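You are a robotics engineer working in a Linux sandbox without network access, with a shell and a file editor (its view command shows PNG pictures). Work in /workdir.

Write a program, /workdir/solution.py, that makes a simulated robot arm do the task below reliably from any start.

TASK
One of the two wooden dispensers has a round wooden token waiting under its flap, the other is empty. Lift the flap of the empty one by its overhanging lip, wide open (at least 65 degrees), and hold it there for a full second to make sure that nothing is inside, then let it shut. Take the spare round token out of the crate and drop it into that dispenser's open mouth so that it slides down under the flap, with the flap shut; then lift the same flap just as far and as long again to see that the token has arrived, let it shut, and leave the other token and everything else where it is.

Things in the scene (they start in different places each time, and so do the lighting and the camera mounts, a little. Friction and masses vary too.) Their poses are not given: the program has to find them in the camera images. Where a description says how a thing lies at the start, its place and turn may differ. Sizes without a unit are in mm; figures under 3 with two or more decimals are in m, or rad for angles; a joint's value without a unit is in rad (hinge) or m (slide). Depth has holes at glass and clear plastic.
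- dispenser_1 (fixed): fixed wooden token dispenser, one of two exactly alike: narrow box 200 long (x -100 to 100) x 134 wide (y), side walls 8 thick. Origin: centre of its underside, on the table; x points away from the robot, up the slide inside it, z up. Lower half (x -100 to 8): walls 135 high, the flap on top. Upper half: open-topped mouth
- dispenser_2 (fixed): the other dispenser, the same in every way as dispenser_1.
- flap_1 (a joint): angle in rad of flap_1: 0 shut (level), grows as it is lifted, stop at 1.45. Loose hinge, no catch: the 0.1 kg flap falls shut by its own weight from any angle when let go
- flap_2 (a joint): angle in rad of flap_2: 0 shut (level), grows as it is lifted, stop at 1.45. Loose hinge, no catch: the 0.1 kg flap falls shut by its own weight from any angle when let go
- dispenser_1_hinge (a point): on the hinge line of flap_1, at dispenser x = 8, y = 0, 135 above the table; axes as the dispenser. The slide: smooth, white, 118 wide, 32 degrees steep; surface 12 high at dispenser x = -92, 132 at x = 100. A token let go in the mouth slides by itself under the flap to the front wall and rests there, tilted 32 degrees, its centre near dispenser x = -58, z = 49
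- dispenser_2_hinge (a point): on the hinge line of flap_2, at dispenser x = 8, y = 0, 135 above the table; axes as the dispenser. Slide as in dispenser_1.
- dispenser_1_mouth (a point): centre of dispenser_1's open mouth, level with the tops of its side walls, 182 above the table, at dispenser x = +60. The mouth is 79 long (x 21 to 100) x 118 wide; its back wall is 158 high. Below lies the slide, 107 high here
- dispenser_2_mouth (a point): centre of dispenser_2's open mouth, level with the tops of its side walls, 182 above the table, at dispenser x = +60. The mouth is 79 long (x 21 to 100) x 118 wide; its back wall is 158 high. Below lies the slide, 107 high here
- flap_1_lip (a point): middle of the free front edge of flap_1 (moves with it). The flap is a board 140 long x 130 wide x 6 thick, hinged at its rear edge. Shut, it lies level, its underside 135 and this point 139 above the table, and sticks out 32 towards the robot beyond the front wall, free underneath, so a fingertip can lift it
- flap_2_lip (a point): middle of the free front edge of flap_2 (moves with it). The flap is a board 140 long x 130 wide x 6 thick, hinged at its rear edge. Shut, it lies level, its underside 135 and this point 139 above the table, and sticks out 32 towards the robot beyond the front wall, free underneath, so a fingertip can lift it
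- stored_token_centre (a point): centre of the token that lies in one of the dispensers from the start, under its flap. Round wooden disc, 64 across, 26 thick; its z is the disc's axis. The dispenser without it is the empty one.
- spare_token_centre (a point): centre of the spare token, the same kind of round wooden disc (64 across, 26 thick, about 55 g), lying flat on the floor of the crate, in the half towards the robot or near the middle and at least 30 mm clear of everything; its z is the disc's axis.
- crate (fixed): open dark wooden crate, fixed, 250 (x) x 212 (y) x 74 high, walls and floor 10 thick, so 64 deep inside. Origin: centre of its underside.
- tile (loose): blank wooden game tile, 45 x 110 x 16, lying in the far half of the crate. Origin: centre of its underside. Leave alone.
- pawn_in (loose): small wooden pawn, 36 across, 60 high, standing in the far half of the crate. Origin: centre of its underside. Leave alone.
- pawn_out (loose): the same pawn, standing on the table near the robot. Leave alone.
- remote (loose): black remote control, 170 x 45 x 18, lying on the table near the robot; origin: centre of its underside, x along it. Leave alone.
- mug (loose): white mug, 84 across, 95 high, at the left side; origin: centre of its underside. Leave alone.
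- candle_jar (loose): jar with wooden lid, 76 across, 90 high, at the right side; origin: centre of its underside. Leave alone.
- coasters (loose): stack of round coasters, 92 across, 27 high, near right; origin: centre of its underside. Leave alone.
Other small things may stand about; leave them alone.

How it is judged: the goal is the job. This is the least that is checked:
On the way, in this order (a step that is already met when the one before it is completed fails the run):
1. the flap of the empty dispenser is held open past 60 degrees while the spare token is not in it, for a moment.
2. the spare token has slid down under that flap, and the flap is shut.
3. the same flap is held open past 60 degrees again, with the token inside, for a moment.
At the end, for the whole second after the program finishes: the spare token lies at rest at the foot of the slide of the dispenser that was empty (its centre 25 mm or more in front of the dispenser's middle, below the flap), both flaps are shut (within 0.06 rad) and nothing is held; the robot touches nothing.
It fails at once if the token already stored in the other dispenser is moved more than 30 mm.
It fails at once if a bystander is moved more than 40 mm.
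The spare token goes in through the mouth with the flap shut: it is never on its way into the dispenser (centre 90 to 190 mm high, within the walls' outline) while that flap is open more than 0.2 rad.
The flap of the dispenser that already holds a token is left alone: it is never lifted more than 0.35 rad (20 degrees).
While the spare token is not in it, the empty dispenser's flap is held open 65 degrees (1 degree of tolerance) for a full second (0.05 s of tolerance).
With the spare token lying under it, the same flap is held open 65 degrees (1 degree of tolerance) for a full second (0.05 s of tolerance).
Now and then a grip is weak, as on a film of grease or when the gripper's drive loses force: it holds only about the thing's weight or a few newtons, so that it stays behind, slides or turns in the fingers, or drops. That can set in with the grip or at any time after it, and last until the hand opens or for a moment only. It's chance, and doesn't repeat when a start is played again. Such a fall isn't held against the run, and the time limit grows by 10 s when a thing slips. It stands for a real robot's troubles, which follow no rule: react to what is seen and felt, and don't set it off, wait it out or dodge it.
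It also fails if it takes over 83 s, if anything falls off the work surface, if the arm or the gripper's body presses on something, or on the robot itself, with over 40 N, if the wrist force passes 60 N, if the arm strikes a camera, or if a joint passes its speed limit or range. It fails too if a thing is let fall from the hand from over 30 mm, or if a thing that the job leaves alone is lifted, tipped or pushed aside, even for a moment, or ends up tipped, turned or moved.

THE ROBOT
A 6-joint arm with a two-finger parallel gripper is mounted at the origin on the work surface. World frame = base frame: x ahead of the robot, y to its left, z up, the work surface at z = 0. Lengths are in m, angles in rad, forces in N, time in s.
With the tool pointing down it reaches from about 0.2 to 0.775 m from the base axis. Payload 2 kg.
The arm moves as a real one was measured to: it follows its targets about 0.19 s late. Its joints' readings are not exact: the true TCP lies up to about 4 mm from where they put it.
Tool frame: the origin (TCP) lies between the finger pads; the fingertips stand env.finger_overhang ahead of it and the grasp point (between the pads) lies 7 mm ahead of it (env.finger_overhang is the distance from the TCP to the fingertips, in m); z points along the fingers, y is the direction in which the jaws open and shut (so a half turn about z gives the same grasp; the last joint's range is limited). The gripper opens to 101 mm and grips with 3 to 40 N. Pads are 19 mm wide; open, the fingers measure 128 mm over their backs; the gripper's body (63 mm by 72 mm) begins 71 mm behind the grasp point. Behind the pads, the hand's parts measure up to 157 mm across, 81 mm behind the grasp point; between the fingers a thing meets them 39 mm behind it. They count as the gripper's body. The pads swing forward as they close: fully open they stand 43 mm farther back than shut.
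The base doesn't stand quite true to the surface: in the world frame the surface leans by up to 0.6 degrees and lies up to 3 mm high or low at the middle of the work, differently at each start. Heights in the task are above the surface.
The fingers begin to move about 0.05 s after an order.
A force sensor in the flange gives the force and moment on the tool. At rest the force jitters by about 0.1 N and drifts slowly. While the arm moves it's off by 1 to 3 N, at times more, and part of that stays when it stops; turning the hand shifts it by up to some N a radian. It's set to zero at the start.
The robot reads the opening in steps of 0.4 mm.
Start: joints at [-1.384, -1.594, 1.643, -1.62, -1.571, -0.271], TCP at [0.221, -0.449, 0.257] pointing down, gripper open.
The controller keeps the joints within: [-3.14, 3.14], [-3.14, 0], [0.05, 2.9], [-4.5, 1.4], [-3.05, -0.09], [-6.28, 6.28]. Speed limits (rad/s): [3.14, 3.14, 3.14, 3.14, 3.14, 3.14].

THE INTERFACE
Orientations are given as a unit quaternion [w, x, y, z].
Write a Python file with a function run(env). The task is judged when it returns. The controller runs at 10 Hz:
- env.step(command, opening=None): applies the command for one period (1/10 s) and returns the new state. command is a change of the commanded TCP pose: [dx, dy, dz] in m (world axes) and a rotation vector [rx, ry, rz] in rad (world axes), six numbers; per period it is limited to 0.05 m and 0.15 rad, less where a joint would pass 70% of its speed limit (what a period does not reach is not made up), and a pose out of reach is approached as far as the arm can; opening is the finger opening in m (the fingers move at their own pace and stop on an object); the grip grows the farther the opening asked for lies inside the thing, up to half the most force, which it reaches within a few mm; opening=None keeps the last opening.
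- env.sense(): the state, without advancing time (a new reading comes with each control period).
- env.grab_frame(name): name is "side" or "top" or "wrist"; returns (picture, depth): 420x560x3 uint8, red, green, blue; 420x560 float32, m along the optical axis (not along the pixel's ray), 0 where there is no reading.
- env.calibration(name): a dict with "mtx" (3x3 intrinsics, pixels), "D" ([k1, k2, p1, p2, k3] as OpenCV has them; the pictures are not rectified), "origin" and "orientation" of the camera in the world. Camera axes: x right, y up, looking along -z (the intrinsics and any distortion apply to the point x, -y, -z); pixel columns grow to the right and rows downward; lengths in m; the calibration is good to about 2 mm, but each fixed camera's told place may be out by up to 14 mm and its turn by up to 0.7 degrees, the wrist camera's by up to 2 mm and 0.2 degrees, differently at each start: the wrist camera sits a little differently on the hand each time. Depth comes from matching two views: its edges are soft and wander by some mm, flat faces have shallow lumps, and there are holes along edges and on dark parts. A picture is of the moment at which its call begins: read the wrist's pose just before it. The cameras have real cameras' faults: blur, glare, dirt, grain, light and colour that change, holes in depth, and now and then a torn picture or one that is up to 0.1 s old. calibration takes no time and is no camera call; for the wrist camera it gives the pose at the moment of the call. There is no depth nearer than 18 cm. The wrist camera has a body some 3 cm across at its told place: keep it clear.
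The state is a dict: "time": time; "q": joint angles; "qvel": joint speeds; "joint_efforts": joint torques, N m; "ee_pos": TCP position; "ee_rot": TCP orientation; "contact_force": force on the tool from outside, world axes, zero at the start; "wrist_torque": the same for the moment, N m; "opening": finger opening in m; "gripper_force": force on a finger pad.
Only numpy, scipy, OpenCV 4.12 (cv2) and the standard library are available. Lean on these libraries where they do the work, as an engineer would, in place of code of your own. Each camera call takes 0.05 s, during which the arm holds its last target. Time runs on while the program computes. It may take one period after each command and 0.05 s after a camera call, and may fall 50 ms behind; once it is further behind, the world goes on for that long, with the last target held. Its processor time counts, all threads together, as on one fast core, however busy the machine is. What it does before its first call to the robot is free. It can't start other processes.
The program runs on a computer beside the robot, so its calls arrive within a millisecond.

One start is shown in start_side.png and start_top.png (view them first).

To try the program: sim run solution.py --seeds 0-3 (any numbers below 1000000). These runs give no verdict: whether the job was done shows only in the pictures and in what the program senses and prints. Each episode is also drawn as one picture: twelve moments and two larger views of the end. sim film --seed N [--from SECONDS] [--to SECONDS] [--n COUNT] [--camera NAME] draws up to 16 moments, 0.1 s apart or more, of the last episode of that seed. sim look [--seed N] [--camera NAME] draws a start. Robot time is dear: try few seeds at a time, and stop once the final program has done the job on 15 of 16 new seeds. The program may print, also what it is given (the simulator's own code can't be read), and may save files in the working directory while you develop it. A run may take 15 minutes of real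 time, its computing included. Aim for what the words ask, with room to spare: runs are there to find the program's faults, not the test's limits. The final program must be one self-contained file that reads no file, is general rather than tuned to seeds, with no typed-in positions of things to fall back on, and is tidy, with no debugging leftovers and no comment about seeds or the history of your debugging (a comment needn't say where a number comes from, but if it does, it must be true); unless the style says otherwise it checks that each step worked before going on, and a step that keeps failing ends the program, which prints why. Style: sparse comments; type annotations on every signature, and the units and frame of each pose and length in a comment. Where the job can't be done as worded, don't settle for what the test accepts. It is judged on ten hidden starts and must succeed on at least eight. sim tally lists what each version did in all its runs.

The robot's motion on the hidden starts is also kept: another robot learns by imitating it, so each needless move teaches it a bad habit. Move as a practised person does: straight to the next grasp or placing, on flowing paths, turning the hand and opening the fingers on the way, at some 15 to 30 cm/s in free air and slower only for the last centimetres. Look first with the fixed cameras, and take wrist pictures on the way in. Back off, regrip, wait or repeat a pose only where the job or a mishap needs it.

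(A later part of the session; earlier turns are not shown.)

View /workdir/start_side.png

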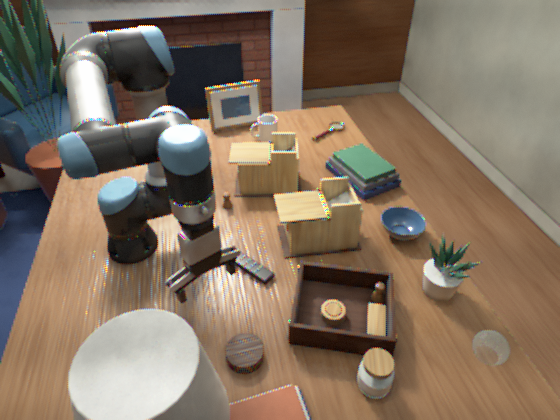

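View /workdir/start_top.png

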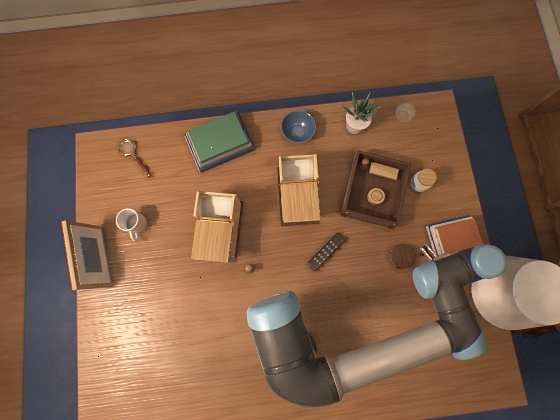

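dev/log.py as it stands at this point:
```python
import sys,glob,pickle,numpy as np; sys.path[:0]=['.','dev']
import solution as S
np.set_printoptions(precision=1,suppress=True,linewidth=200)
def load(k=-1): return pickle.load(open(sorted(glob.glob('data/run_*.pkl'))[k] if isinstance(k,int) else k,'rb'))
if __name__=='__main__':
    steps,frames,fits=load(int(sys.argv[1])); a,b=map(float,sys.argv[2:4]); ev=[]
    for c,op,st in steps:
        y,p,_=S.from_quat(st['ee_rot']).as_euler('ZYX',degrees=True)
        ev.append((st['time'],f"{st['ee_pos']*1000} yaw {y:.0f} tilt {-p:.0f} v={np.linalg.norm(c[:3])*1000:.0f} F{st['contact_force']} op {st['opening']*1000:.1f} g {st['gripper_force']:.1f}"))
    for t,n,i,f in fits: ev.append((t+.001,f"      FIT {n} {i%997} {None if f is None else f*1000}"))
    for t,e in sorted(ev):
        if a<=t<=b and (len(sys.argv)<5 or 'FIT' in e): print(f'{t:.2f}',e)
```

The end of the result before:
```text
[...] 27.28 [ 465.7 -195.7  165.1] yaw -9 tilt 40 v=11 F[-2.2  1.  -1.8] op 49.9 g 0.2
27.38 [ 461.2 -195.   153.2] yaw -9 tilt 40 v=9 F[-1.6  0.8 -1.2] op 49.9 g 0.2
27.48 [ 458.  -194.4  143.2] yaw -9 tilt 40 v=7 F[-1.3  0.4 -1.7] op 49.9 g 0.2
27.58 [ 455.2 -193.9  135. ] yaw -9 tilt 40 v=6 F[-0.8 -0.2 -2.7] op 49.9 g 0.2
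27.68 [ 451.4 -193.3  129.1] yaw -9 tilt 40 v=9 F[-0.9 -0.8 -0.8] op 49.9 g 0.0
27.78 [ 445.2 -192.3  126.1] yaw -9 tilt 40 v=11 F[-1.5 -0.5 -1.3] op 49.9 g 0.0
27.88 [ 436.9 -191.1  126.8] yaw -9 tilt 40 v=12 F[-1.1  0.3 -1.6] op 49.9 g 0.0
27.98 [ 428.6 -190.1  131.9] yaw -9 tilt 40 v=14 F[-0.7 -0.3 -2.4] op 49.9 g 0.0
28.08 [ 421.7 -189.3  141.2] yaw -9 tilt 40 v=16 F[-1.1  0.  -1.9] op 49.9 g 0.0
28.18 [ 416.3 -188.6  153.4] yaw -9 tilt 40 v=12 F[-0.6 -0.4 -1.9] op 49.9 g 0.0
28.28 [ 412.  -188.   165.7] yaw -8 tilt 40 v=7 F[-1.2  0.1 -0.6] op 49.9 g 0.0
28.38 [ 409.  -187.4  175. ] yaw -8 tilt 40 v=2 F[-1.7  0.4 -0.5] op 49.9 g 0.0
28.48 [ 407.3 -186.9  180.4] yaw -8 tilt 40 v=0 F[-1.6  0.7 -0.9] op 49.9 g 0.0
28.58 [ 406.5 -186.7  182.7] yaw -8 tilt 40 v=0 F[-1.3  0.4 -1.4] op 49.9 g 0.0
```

```bash
cd /workdir; cat > dev/ev.py <<'E'
import sys; sys.path[:0]=['.','dev']
from log import *
import cv2
rows=[]
for k in map(int,sys.argv[1:]):
    steps,frames,fits=load(k); F=steps[0][2]['contact_force']; print('run',k,len(frames),'frames')
    for c,op,st in steps:
        if np.linalg.norm(st['contact_force']-F)>4 or 1.5<st['gripper_force']<15: print(f"  {st['time']:.2f}",st['ee_pos']*1000,st['contact_force']-F,round(st['opening']*1000,1),round(st['gripper_force'],1))
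        F=.8*F+.2*st['contact_force']
    q=np.array([s[2]['q'] for s in steps]); print('  q',np.round(q.min(0),2).tolist(),np.round(q.max(0),2).tolist())
    hold=[f for f in frames if f[0]=='wrist' and abs(f[1]['opening']-.05)<.002 and f[1]['ee_pos'][2]>.245]
    rel=[f for f in frames if f[0]=='wrist' and f[1]['gripper_force']>10]
    row=[]
    for f in (hold[0],hold[-1],rel[-2],rel[-1]):
        d=f[4]/20000; h=cv2.applyColorMap(np.clip((d-.17)/.3*255,0,255).astype(np.uint8),cv2.COLORMAP_TURBO); h[d==0]=0
        row.append(np.vstack([cv2.resize(f[3][...,::-1],(420,315)),cv2.resize(h,(420,315))]))
    rows.append(np.hstack(row))
cv2.imwrite('pics/v.png',np.vstack(rows[:3]))
E
python3 dev/ev.py 0 1 2; sim film --seed 1 --from 6.5 --to 12.5 --n 16 --camera side
```

View /workdir/pics/v.png

```text
run 0 51 frames
  15.28 [506.  271.4  30.9] [-3.8 -1.3 13.9] 63.2 16.6
  15.38 [506.2 271.4  31.1] [-0.9 -0.2  5.7] 63.2 20.1
  15.48 [506.2 271.5  31.1] [-0.7 -0.   4.5] 63.2 20.1
  15.68 [505.9 271.4  31.8] [ 1.7  0.4 -6.1] 63.2 22.4
  15.78 [505.7 271.3  36.3] [ 1.4 -0.  -5.6] 63.2 22.4
  15.88 [505.8 271.3  47.7] [ 0.4 -0.1 -4.9] 63.2 22.4
  15.98 [506.1 271.4  66. ] [ 1.1 -1.2 -3.7] 63.2 22.4
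  16.08 [506.5 271.5  88.8] [-0.3  0.9 -4. ] 63.2 22.4
  q [-1.38, -2.16, 0.71, -2.91, -1.73, -0.91] [0.27, -0.82, 2.6, -1.27, -0.98, 1.2]
run 1 49 frames
  15.22 [ 559.7 -321.4   17.4] [-9.5 18.4 30.7] 63.6 20.6
  15.32 [ 559.7 -321.2   17.6] [-3.7  5.7 12.1] 63.6 22.3
  15.42 [ 559.8 -321.2   17.6] [-3.1  4.6  9.9] 63.6 22.4
  15.52 [ 559.7 -321.2   17.7] [-1.5  3.   5.5] 63.6 21.1
  15.62 [ 559.6 -321.4   18.2] [  3.7  -6.7 -12.6] 63.2 22.4
  15.72 [ 559.1 -321.8   22.4] [  3.4  -5.3 -10.9] 63.2 22.4
  15.82 [ 559.2 -321.8   33.7] [ 2.  -3.3 -8.1] 63.2 22.4
  15.92 [ 559.4 -322.1   52. ] [ 2.  -2.  -6.5] 63.2 22.4
  16.02 [ 559.7 -322.3   74.8] [ 1.9 -3.9 -4.6] 63.2 22.4
  16.12 [ 559.9 -322.4   99.7] [ 0.5 -2.  -4.4] 63.2 22.4
  q [-1.38, -2.23, 0.86, -3.15, -1.58, -0.3] [-0.25, -0.9, 2.68, -1.32, -1.42, -0.02]
run 2 51 frames
  5.02 [ 421.  -275.4  211.8] [-3.  -0.4  2.7] 100.6 0.0
  15.47 [546.  277.4  30.7] [-4.2 -1.4 13.1] 63.2 16.7
  15.57 [546.2 277.5  30.9] [-1.  -0.3  4.7] 63.2 20.5
  15.67 [546.2 277.5  30.9] [-0.8 -0.3  4.1] 63.2 20.5
  15.87 [546.  277.4  31.5] [ 0.7 -0.2 -5.7] 63.2 22.4
  15.97 [545.8 277.4  36.1] [ 0.6  0.  -4.6] 63.2 22.4
  16.07 [545.9 277.4  47.4] [ 0.3 -0.1 -5.2] 63.2 22.4
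  20.22 [ 606.9 -282.3  153.3] [-6.   2.   7.2] 62.8 29.4
  20.32 [ 606.8 -282.3  152.7] [-7.2  2.2  7.9] 62.8 29.6
  20.47 [ 607.1 -282.4  152.2] [ 3.  -1.  -2.6] 67.9 0.0
  q [-1.5, -2.18, 0.9, -2.55, -1.67, -1.43] [0.25, -0.93, 2.5, -1.36, -0.88, 0.98]
picture: /workdir/pics/part_1_1.png
```

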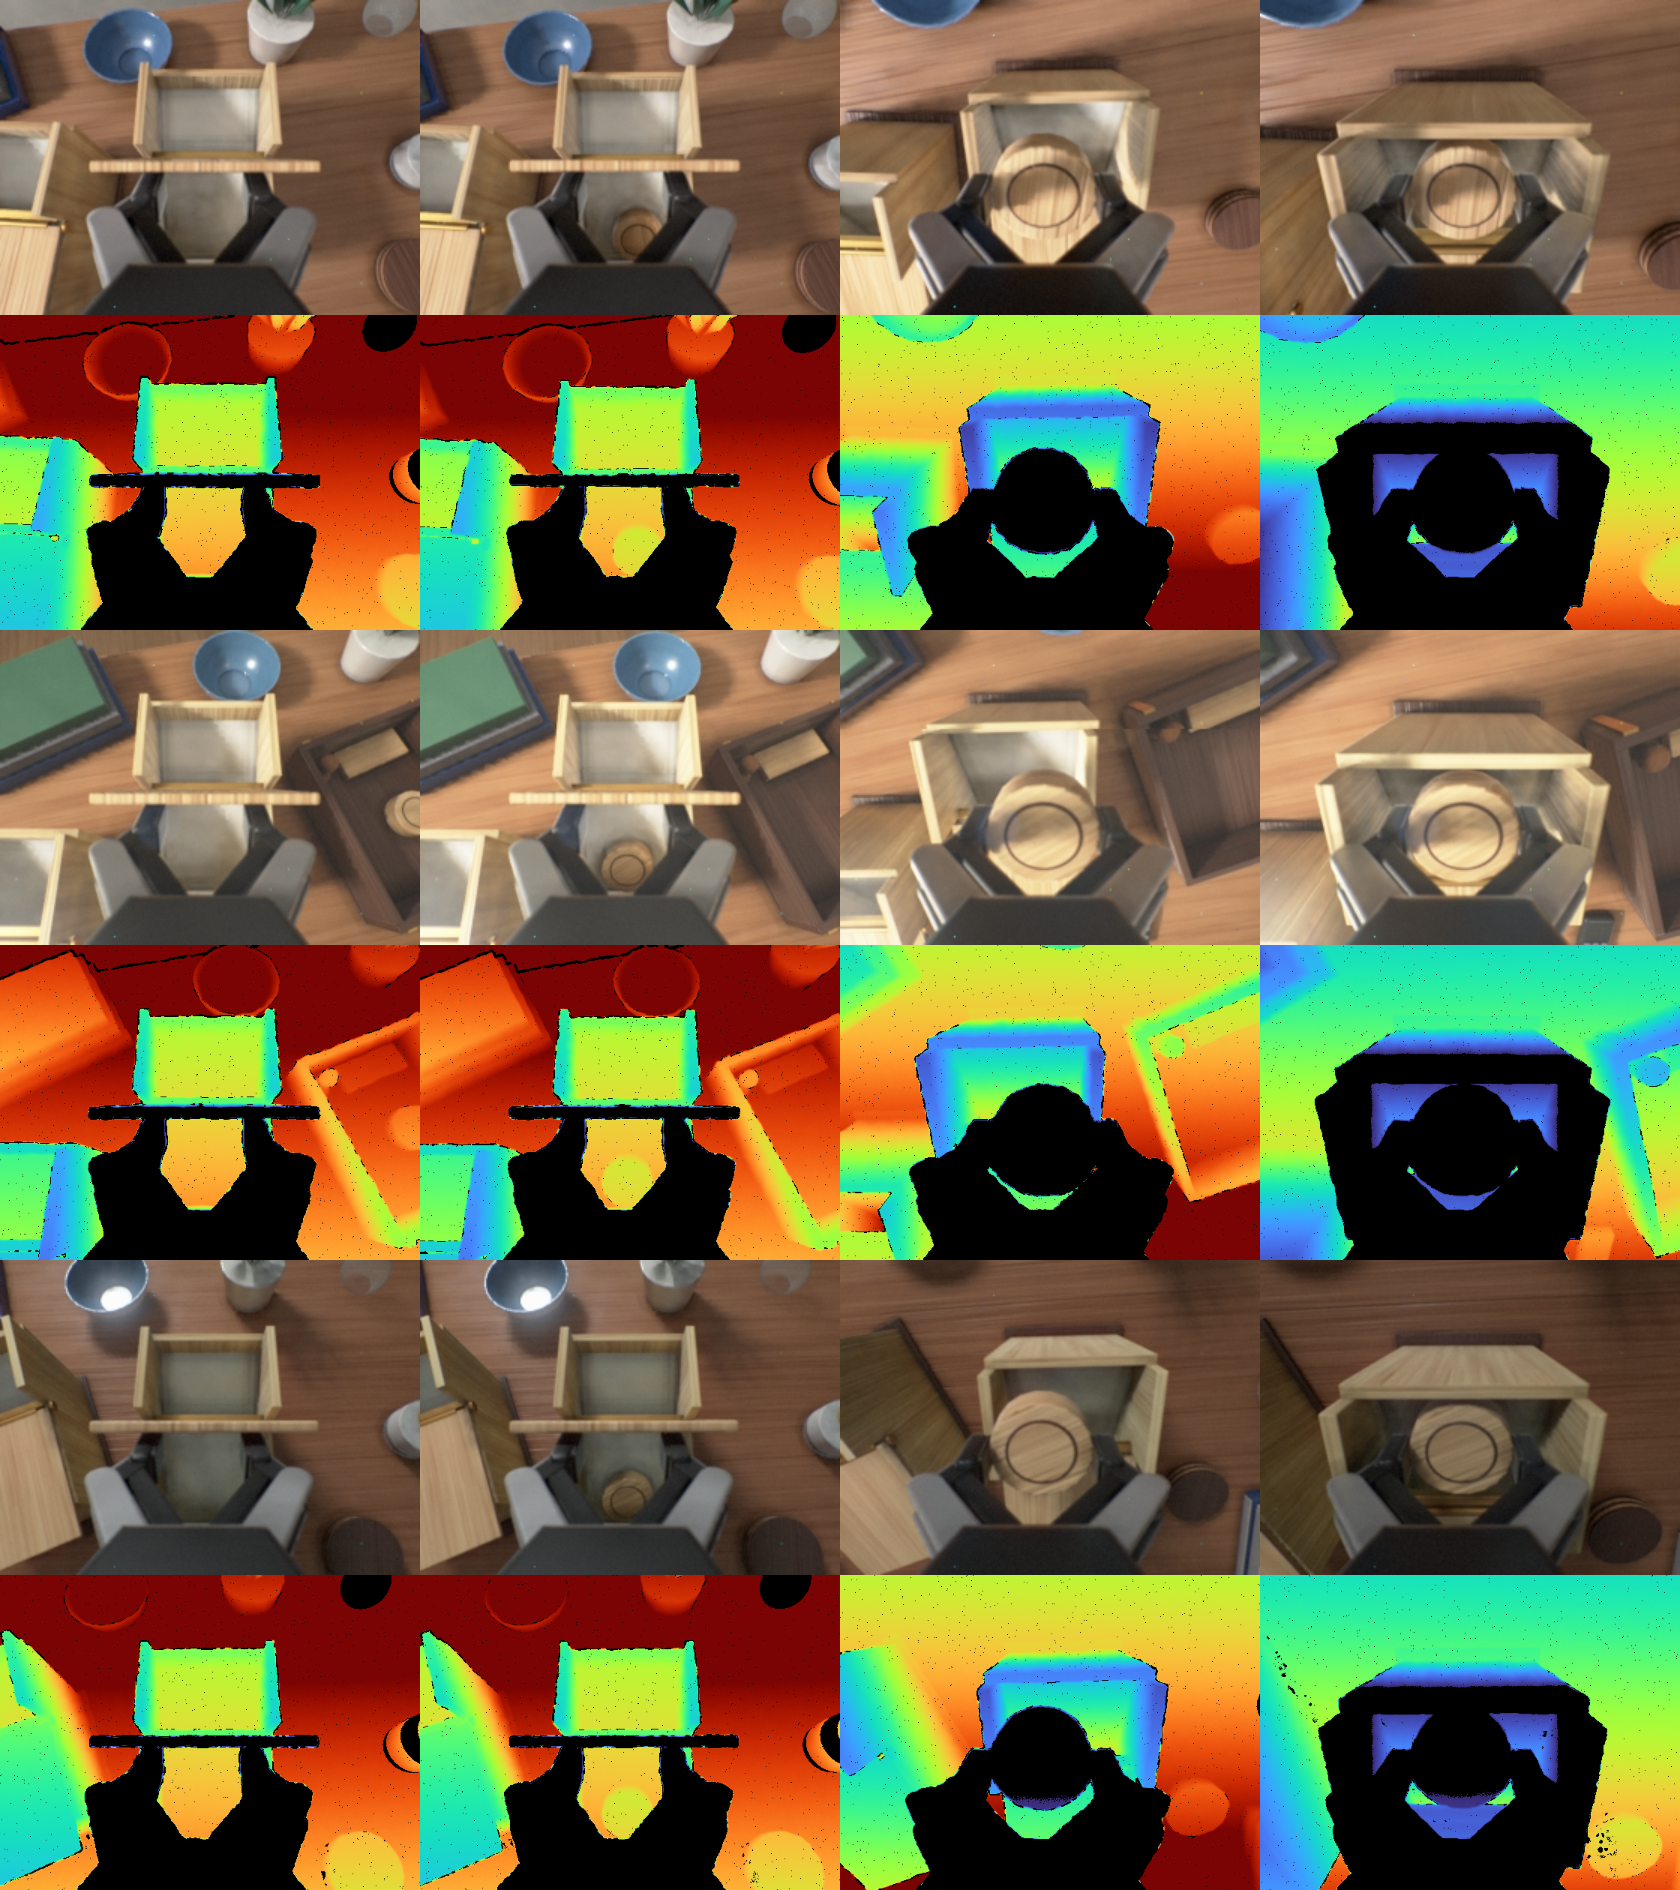

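```bash
cd /workdir; python3 dev/log.py 1 12 15.3; echo; python3 dev/log.py 2 13 15.6 f;  python3 dev/log.py 2 17.5 20.8; python3 dev/log.py 2 0 9 f
```

```text
12.02 [435.3  -5.4 187.6] yaw -12 tilt 39 v=18 F[-1.7  2.7  0.8] op 55.0 g 0.0
12.12 [437.9 -15.3 201.7] yaw -12 tilt 38 v=22 F[-1.3  2.9  0.2] op 67.9 g 0.0
12.22 [443.  -30.4 210.8] yaw -13 tilt 36 v=25 F[-0.1  2.4  1.9] op 79.6 g 0.0
12.32 [450.3 -49.9 215.5] yaw -14 tilt 33 v=26 F[-0.8  2.3  1.3] op 79.9 g 0.0
12.42 [458.9 -72.  217.4] yaw -15 tilt 31 v=26 F[-1.   2.6  1.4] op 79.9 g 0.0
12.52 [468.  -95.5 218. ] yaw -16 tilt 28 v=26 F[0.2 0.5 0.1] op 79.9 g 0.0
12.62 [ 477.5 -119.5  218.1] yaw -17 tilt 25 v=26 F[-0.4  0.8  1.4] op 79.9 g 0.0
12.72 [ 487.  -143.6  218. ] yaw -18 tilt 22 v=26 F[0.6 1.5 1.2] op 79.9 g 0.0
12.82 [ 496.5 -167.8  217.8] yaw -19 tilt 19 v=26 F[-0.2  3.1  1.2] op 79.9 g 0.0
12.92 [ 506.1 -192.1  217.6] yaw -20 tilt 16 v=26 F[-1.5  2.3  0.7] op 79.9 g 0.0
12.92       FIT Estimate 671 [ 559.2 -324.3   20.9   -1.2   -0.4 1000. ]
13.07 [ 518.7 -224.2  216.9] yaw -22 tilt 12 v=26 F[-0.   2.1 -0. ] op 79.9 g 0.0
13.17 [ 526.5 -243.4  216.6] yaw -23 tilt 10 v=24 F[0.4 2.  1. ] op 79.9 g 0.0
13.17       FIT Estimate 671 [ 558.4 -330.    19.8   12.9  -10.6  999.9]
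13.32 [ 537.7 -271.1  214.5] yaw -24 tilt 7 v=22 F[0.7 2.4 0.3] op 79.9 g 0.0
13.42 [ 543.9 -287.3  211.3] yaw -25 tilt 5 v=18 F[-0.2  1.1  0.6] op 79.9 g 0.0
13.42       FIT Estimate 671 [ 561.  -325.7   20.5    2.4   -0.4 1000. ]
13.57 [ 551.1 -307.8  202.1] yaw -25 tilt 2 v=16 F[0.  1.4 0.1] op 79.9 g 0.0
13.67 [ 554.8 -316.2  193. ] yaw -26 tilt 1 v=18 F[0.6 0.5 0.9] op 79.9 g 0.0
13.67       FIT Estimate 671 [ 563.8 -320.6   20.4   10.8   -4.6  999.9]
13.82 [ 558.5 -323.2  174.5] yaw -26 tilt 0 v=20 F[0.4 0.4 0.7] op 79.9 g 0.0
13.92 [ 560.4 -324.2  160.4] yaw -26 tilt 0 v=20 F[0.9 1.2 0.7] op 79.9 g 0.0
13.92       FIT Estimate 671 [ 560.4 -320.3   20.4    3.7   -2.9 1000. ]
14.07 [ 561.9 -323.3  136.8] yaw -26 tilt 0 v=20 F[1.  1.  0.7] op 79.9 g 0.0
14.17 [ 562.2 -322.7  121. ] yaw -26 tilt 0 v=20 F[1.8 1.  1.3] op 79.9 g 0.0
14.17       FIT Estimate 671 [ 559.2 -322.     9.7    1.2   -5.9 1000. ]
14.32 [ 561.6 -321.8   96.5] yaw -26 tilt -0 v=22 F[1.  2.2 0.5] op 79.9 g 0.0
14.42 [ 561.3 -321.8   80.1] yaw -26 tilt 0 v=17 F[ 0.9  1.1 -0.3] op 79.9 g 0.0
14.52 [ 560.7 -321.8   62.8] yaw -26 tilt -0 v=12 F[ 0.   1.3 -0.9] op 79.9 g 0.0
14.62 [ 560.1 -321.8   48.2] yaw -26 tilt -0 v=9 F[0.  1.7 0.1] op 79.9 g 0.0
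14.72 [ 559.8 -321.9   36.7] yaw -26 tilt -0 v=7 F[ 0.8  1.5 -0.3] op 79.9 g 0.0
14.82 [ 559.5 -321.9   27.7] yaw -26 tilt -0 v=3 F[-0.3  0.9 -0.3] op 79.9 g 0.0
14.92 [ 559.4 -321.9   21.7] yaw -26 tilt -0 v=1 F[-0.4  1.2 -0.1] op 79.9 g 0.0
15.02 [ 559.3 -321.9   18.5] yaw -26 tilt -0 v=0 F[-0.2  1.2  0.1] op 79.9 g 0.0
15.12 [ 559.3 -321.9   17.3] yaw -26 tilt -0 v=0 F[-0.4  1.6 -0.1] op 74.9 g 0.0
15.22 [ 559.7 -321.4   17.4] yaw -26 tilt 0 v=0 F[-9.5 19.8 30.7] op 63.6 g 20.6

13.27       FIT Estimate 359 [547.8 286.4  24.3  13.   -5.9 999.9]
13.52       FIT Estimate 359 [ 546.2  276.9   24.     3.9   -4.6 1000. ]
13.77       FIT Estimate 359 [ 545.6  277.8   23.9    5.7    0.  1000. ]
14.02       FIT Estimate 359 [ 548.5  279.6   23.8    7.6    0.8 1000. ]
14.27       FIT Estimate 359 [ 546.5  277.4   23.7    3.9   -4.1 1000. ]
14.52       FIT Estimate 359 [ 545.7  277.4   23.6    1.7   -4.6 1000. ]
17.57 [566.8  88.5 235. ] yaw -29 tilt -0 v=26 F[ 2.1  3.9 -0.9] op 63.2 g 22.4
17.67 [569.5  62.7 235. ] yaw -27 tilt -0 v=26 F[ 2.3  3.6 -0.5] op 63.2 g 22.4
17.77 [572.3  36.9 235. ] yaw -25 tilt -0 v=26 F[ 1.6  4.1 -0.3] op 63.2 g 22.4
17.87 [575.  11. 235.] yaw -23 tilt -0 v=26 F[ 3.7  4.2 -0.1] op 63.2 g 22.4
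17.97 [577.7 -14.8 235. ] yaw -21 tilt -0 v=26 F[ 3.3  4.8 -0.8] op 63.2 g 22.4
18.07 [580.5 -40.6 234.9] yaw -19 tilt -0 v=26 F[3.2 5.6 0.3] op 63.2 g 22.4
18.17 [583.2 -66.4 235. ] yaw -17 tilt -0 v=26 F[ 1.9  4.8 -0.4] op 63.2 g 22.4
18.17       FIT Dispenser 273 [ 547.3 -279.7    0.7  -36.6]
18.32 [ 586.6 -100.7  235. ] yaw -15 tilt -0 v=26 F[ 2.7  5.8 -1.2] op 62.8 g 29.7
18.42 [ 588.9 -121.6  235. ] yaw -14 tilt -0 v=26 F[ 2.5  5.2 -0.5] op 62.8 g 28.8
18.42       FIT Dispenser 273 [ 546.5 -279.8    1.   -38.8]
18.57 [ 592.2 -153.2  235. ] yaw -11 tilt -0 v=26 F[ 1.5  5.  -0.2] op 62.8 g 28.8
18.67 [ 595.  -173.6  235.1] yaw -10 tilt -0 v=26 F[ 3.1  5.5 -0.6] op 62.8 g 28.8
18.67       FIT Dispenser 273 [ 545.5 -279.4    0.8  -43.5]
18.82 [ 599.3 -204.8  234.9] yaw -8 tilt -0 v=24 F[ 2.2  5.4 -0.5] op 62.8 g 28.8
18.92 [ 601.9 -224.   234.3] yaw -6 tilt 0 v=20 F[2.6 5.8 0.1] op 62.8 g 28.8
18.92       FIT Dispenser 273 [ 547.8 -293.6    0.3  -24.3]
19.07 [ 605.  -250.   230.8] yaw -5 tilt -0 v=15 F[ 2.   5.3 -0.5] op 62.8 g 28.8
19.17 [ 606.5 -262.5  226. ] yaw -4 tilt 0 v=13 F[2.  4.8 0.4] op 62.8 g 28.8
19.17       FIT Dispenser 273 [ 543.9 -280.2    0.4  -36.7]
19.32 [ 607.8 -275.2  214.5] yaw -3 tilt -0 v=14 F[ 3.   5.7 -0.1] op 62.8 g 28.9
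19.42 [ 608.1 -279.3  205.1] yaw -2 tilt 0 v=11 F[ 2.6  5.9 -0.2] op 62.8 g 28.9
19.52 [ 607.9 -281.2  194.4] yaw -2 tilt -0 v=7 F[ 2.5  6.3 -0.6] op 62.8 g 28.9
19.62 [ 607.7 -281.9  185.2] yaw -2 tilt -0 v=6 F[ 2.   6.2 -0.3] op 62.8 g 28.9
19.72 [ 607.5 -282.1  177.8] yaw -2 tilt -0 v=6 F[ 1.9  6.1 -0.3] op 62.8 g 28.9
19.82 [ 607.4 -282.3  171.2] yaw -2 tilt -0 v=6 F[ 3.   5.8 -0.3] op 62.8 g 28.9
19.92 [ 607.3 -282.3  165.1] yaw -2 tilt -0 v=5 F[2.6 6.  0. ] op 62.8 g 28.9
20.02 [ 607.2 -282.3  159.5] yaw -2 tilt -0 v=3 F[ 2.4  6.2 -0.8] op 62.8 g 28.9
20.12 [ 607.2 -282.3  155.3] yaw -2 tilt -0 v=0 F[ 2.3  6.6 -0.7] op 62.8 g 28.9
20.22 [ 606.9 -282.3  153.3] yaw -2 tilt -0 v=0 F[-3.6  8.   6.7] op 62.8 g 29.4
20.32 [ 606.8 -282.3  152.7] yaw -2 tilt -0 v=0 F[-5.9  8.6  8.9] op 62.8 g 29.6
20.47 [ 607.1 -282.4  152.2] yaw -2 tilt 0 v=0 F[ 2.8  5.9 -0. ] op 67.9 g 0.0
20.57 [ 607.2 -282.3  151.8] yaw -2 tilt 0 v=0 F[2.7 5.7 0.2] op 74.1 g 0.0
20.67 [ 607.2 -282.3  151.7] yaw -2 tilt -0 v=1 F[2.8 5.8 0. ] op 74.1 g 0.0
20.77 [ 607.1 -282.3  152.3] yaw -2 tilt -0 v=5 F[2.5 5.6 0.1] op 74.1 g 0.0
1.62       FIT Dispenser 273 [ 544.6 -279.3    0.7  -30. ]
1.87       FIT Dispenser 273 [ 550.  -275.    -0.4  -14.9]
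2.12       FIT Dispenser 273 [ 544.8 -280.     0.7  -34.8]
2.37       FIT Dispenser 273 [ 544.9 -280.2    0.7  -33.2]
2.62       FIT Dispenser 273 [ 556.1 -276.    -0.8   -2.5]
2.87       FIT Dispenser 273 [ 552.2 -277.8   -1.   -10.9]
3.12       FIT Dispenser 273 [ 543.6 -280.3    0.3  -35.5]
3.37       FIT Dispenser 273 [ 543.6 -280.1    0.3  -37.1]
3.42       FIT Dispenser 273 [ 544.7 -280.     0.1  -33.6]
3.47       FIT Dispenser 273 [ 543.5 -280.2    0.3  -36.4]
3.62       FIT Dispenser 273 [ 543.6 -280.2    0.2  -36.6]
3.87       FIT Dispenser 273 [ 540.9 -280.3   -0.6  -37. ]
4.12       FIT Dispenser 273 [ 543.4 -280.2    0.3  -36.5]
4.37       FIT Dispenser 273 [ 535.5 -280.     0.2  -37. ]
4.62       FIT Dispenser 273 [ 543.8 -280.     0.6  -37.2]
4.87       FIT Dispenser 273 [ 531.5 -279.4    5.2  -35.6]
5.12       FIT Dispenser 273 [ 542.8 -279.6    0.1  -35. ]
5.37       FIT Dispenser 273 [ 542.1 -279.6   -0.3  -38. ]
5.62       FIT Dispenser 273 [ 541.3 -280.1   -7.2  -42.8]
5.87       FIT Dispenser 273 [ 542.2 -279.7   -4.4  -42.2]
```

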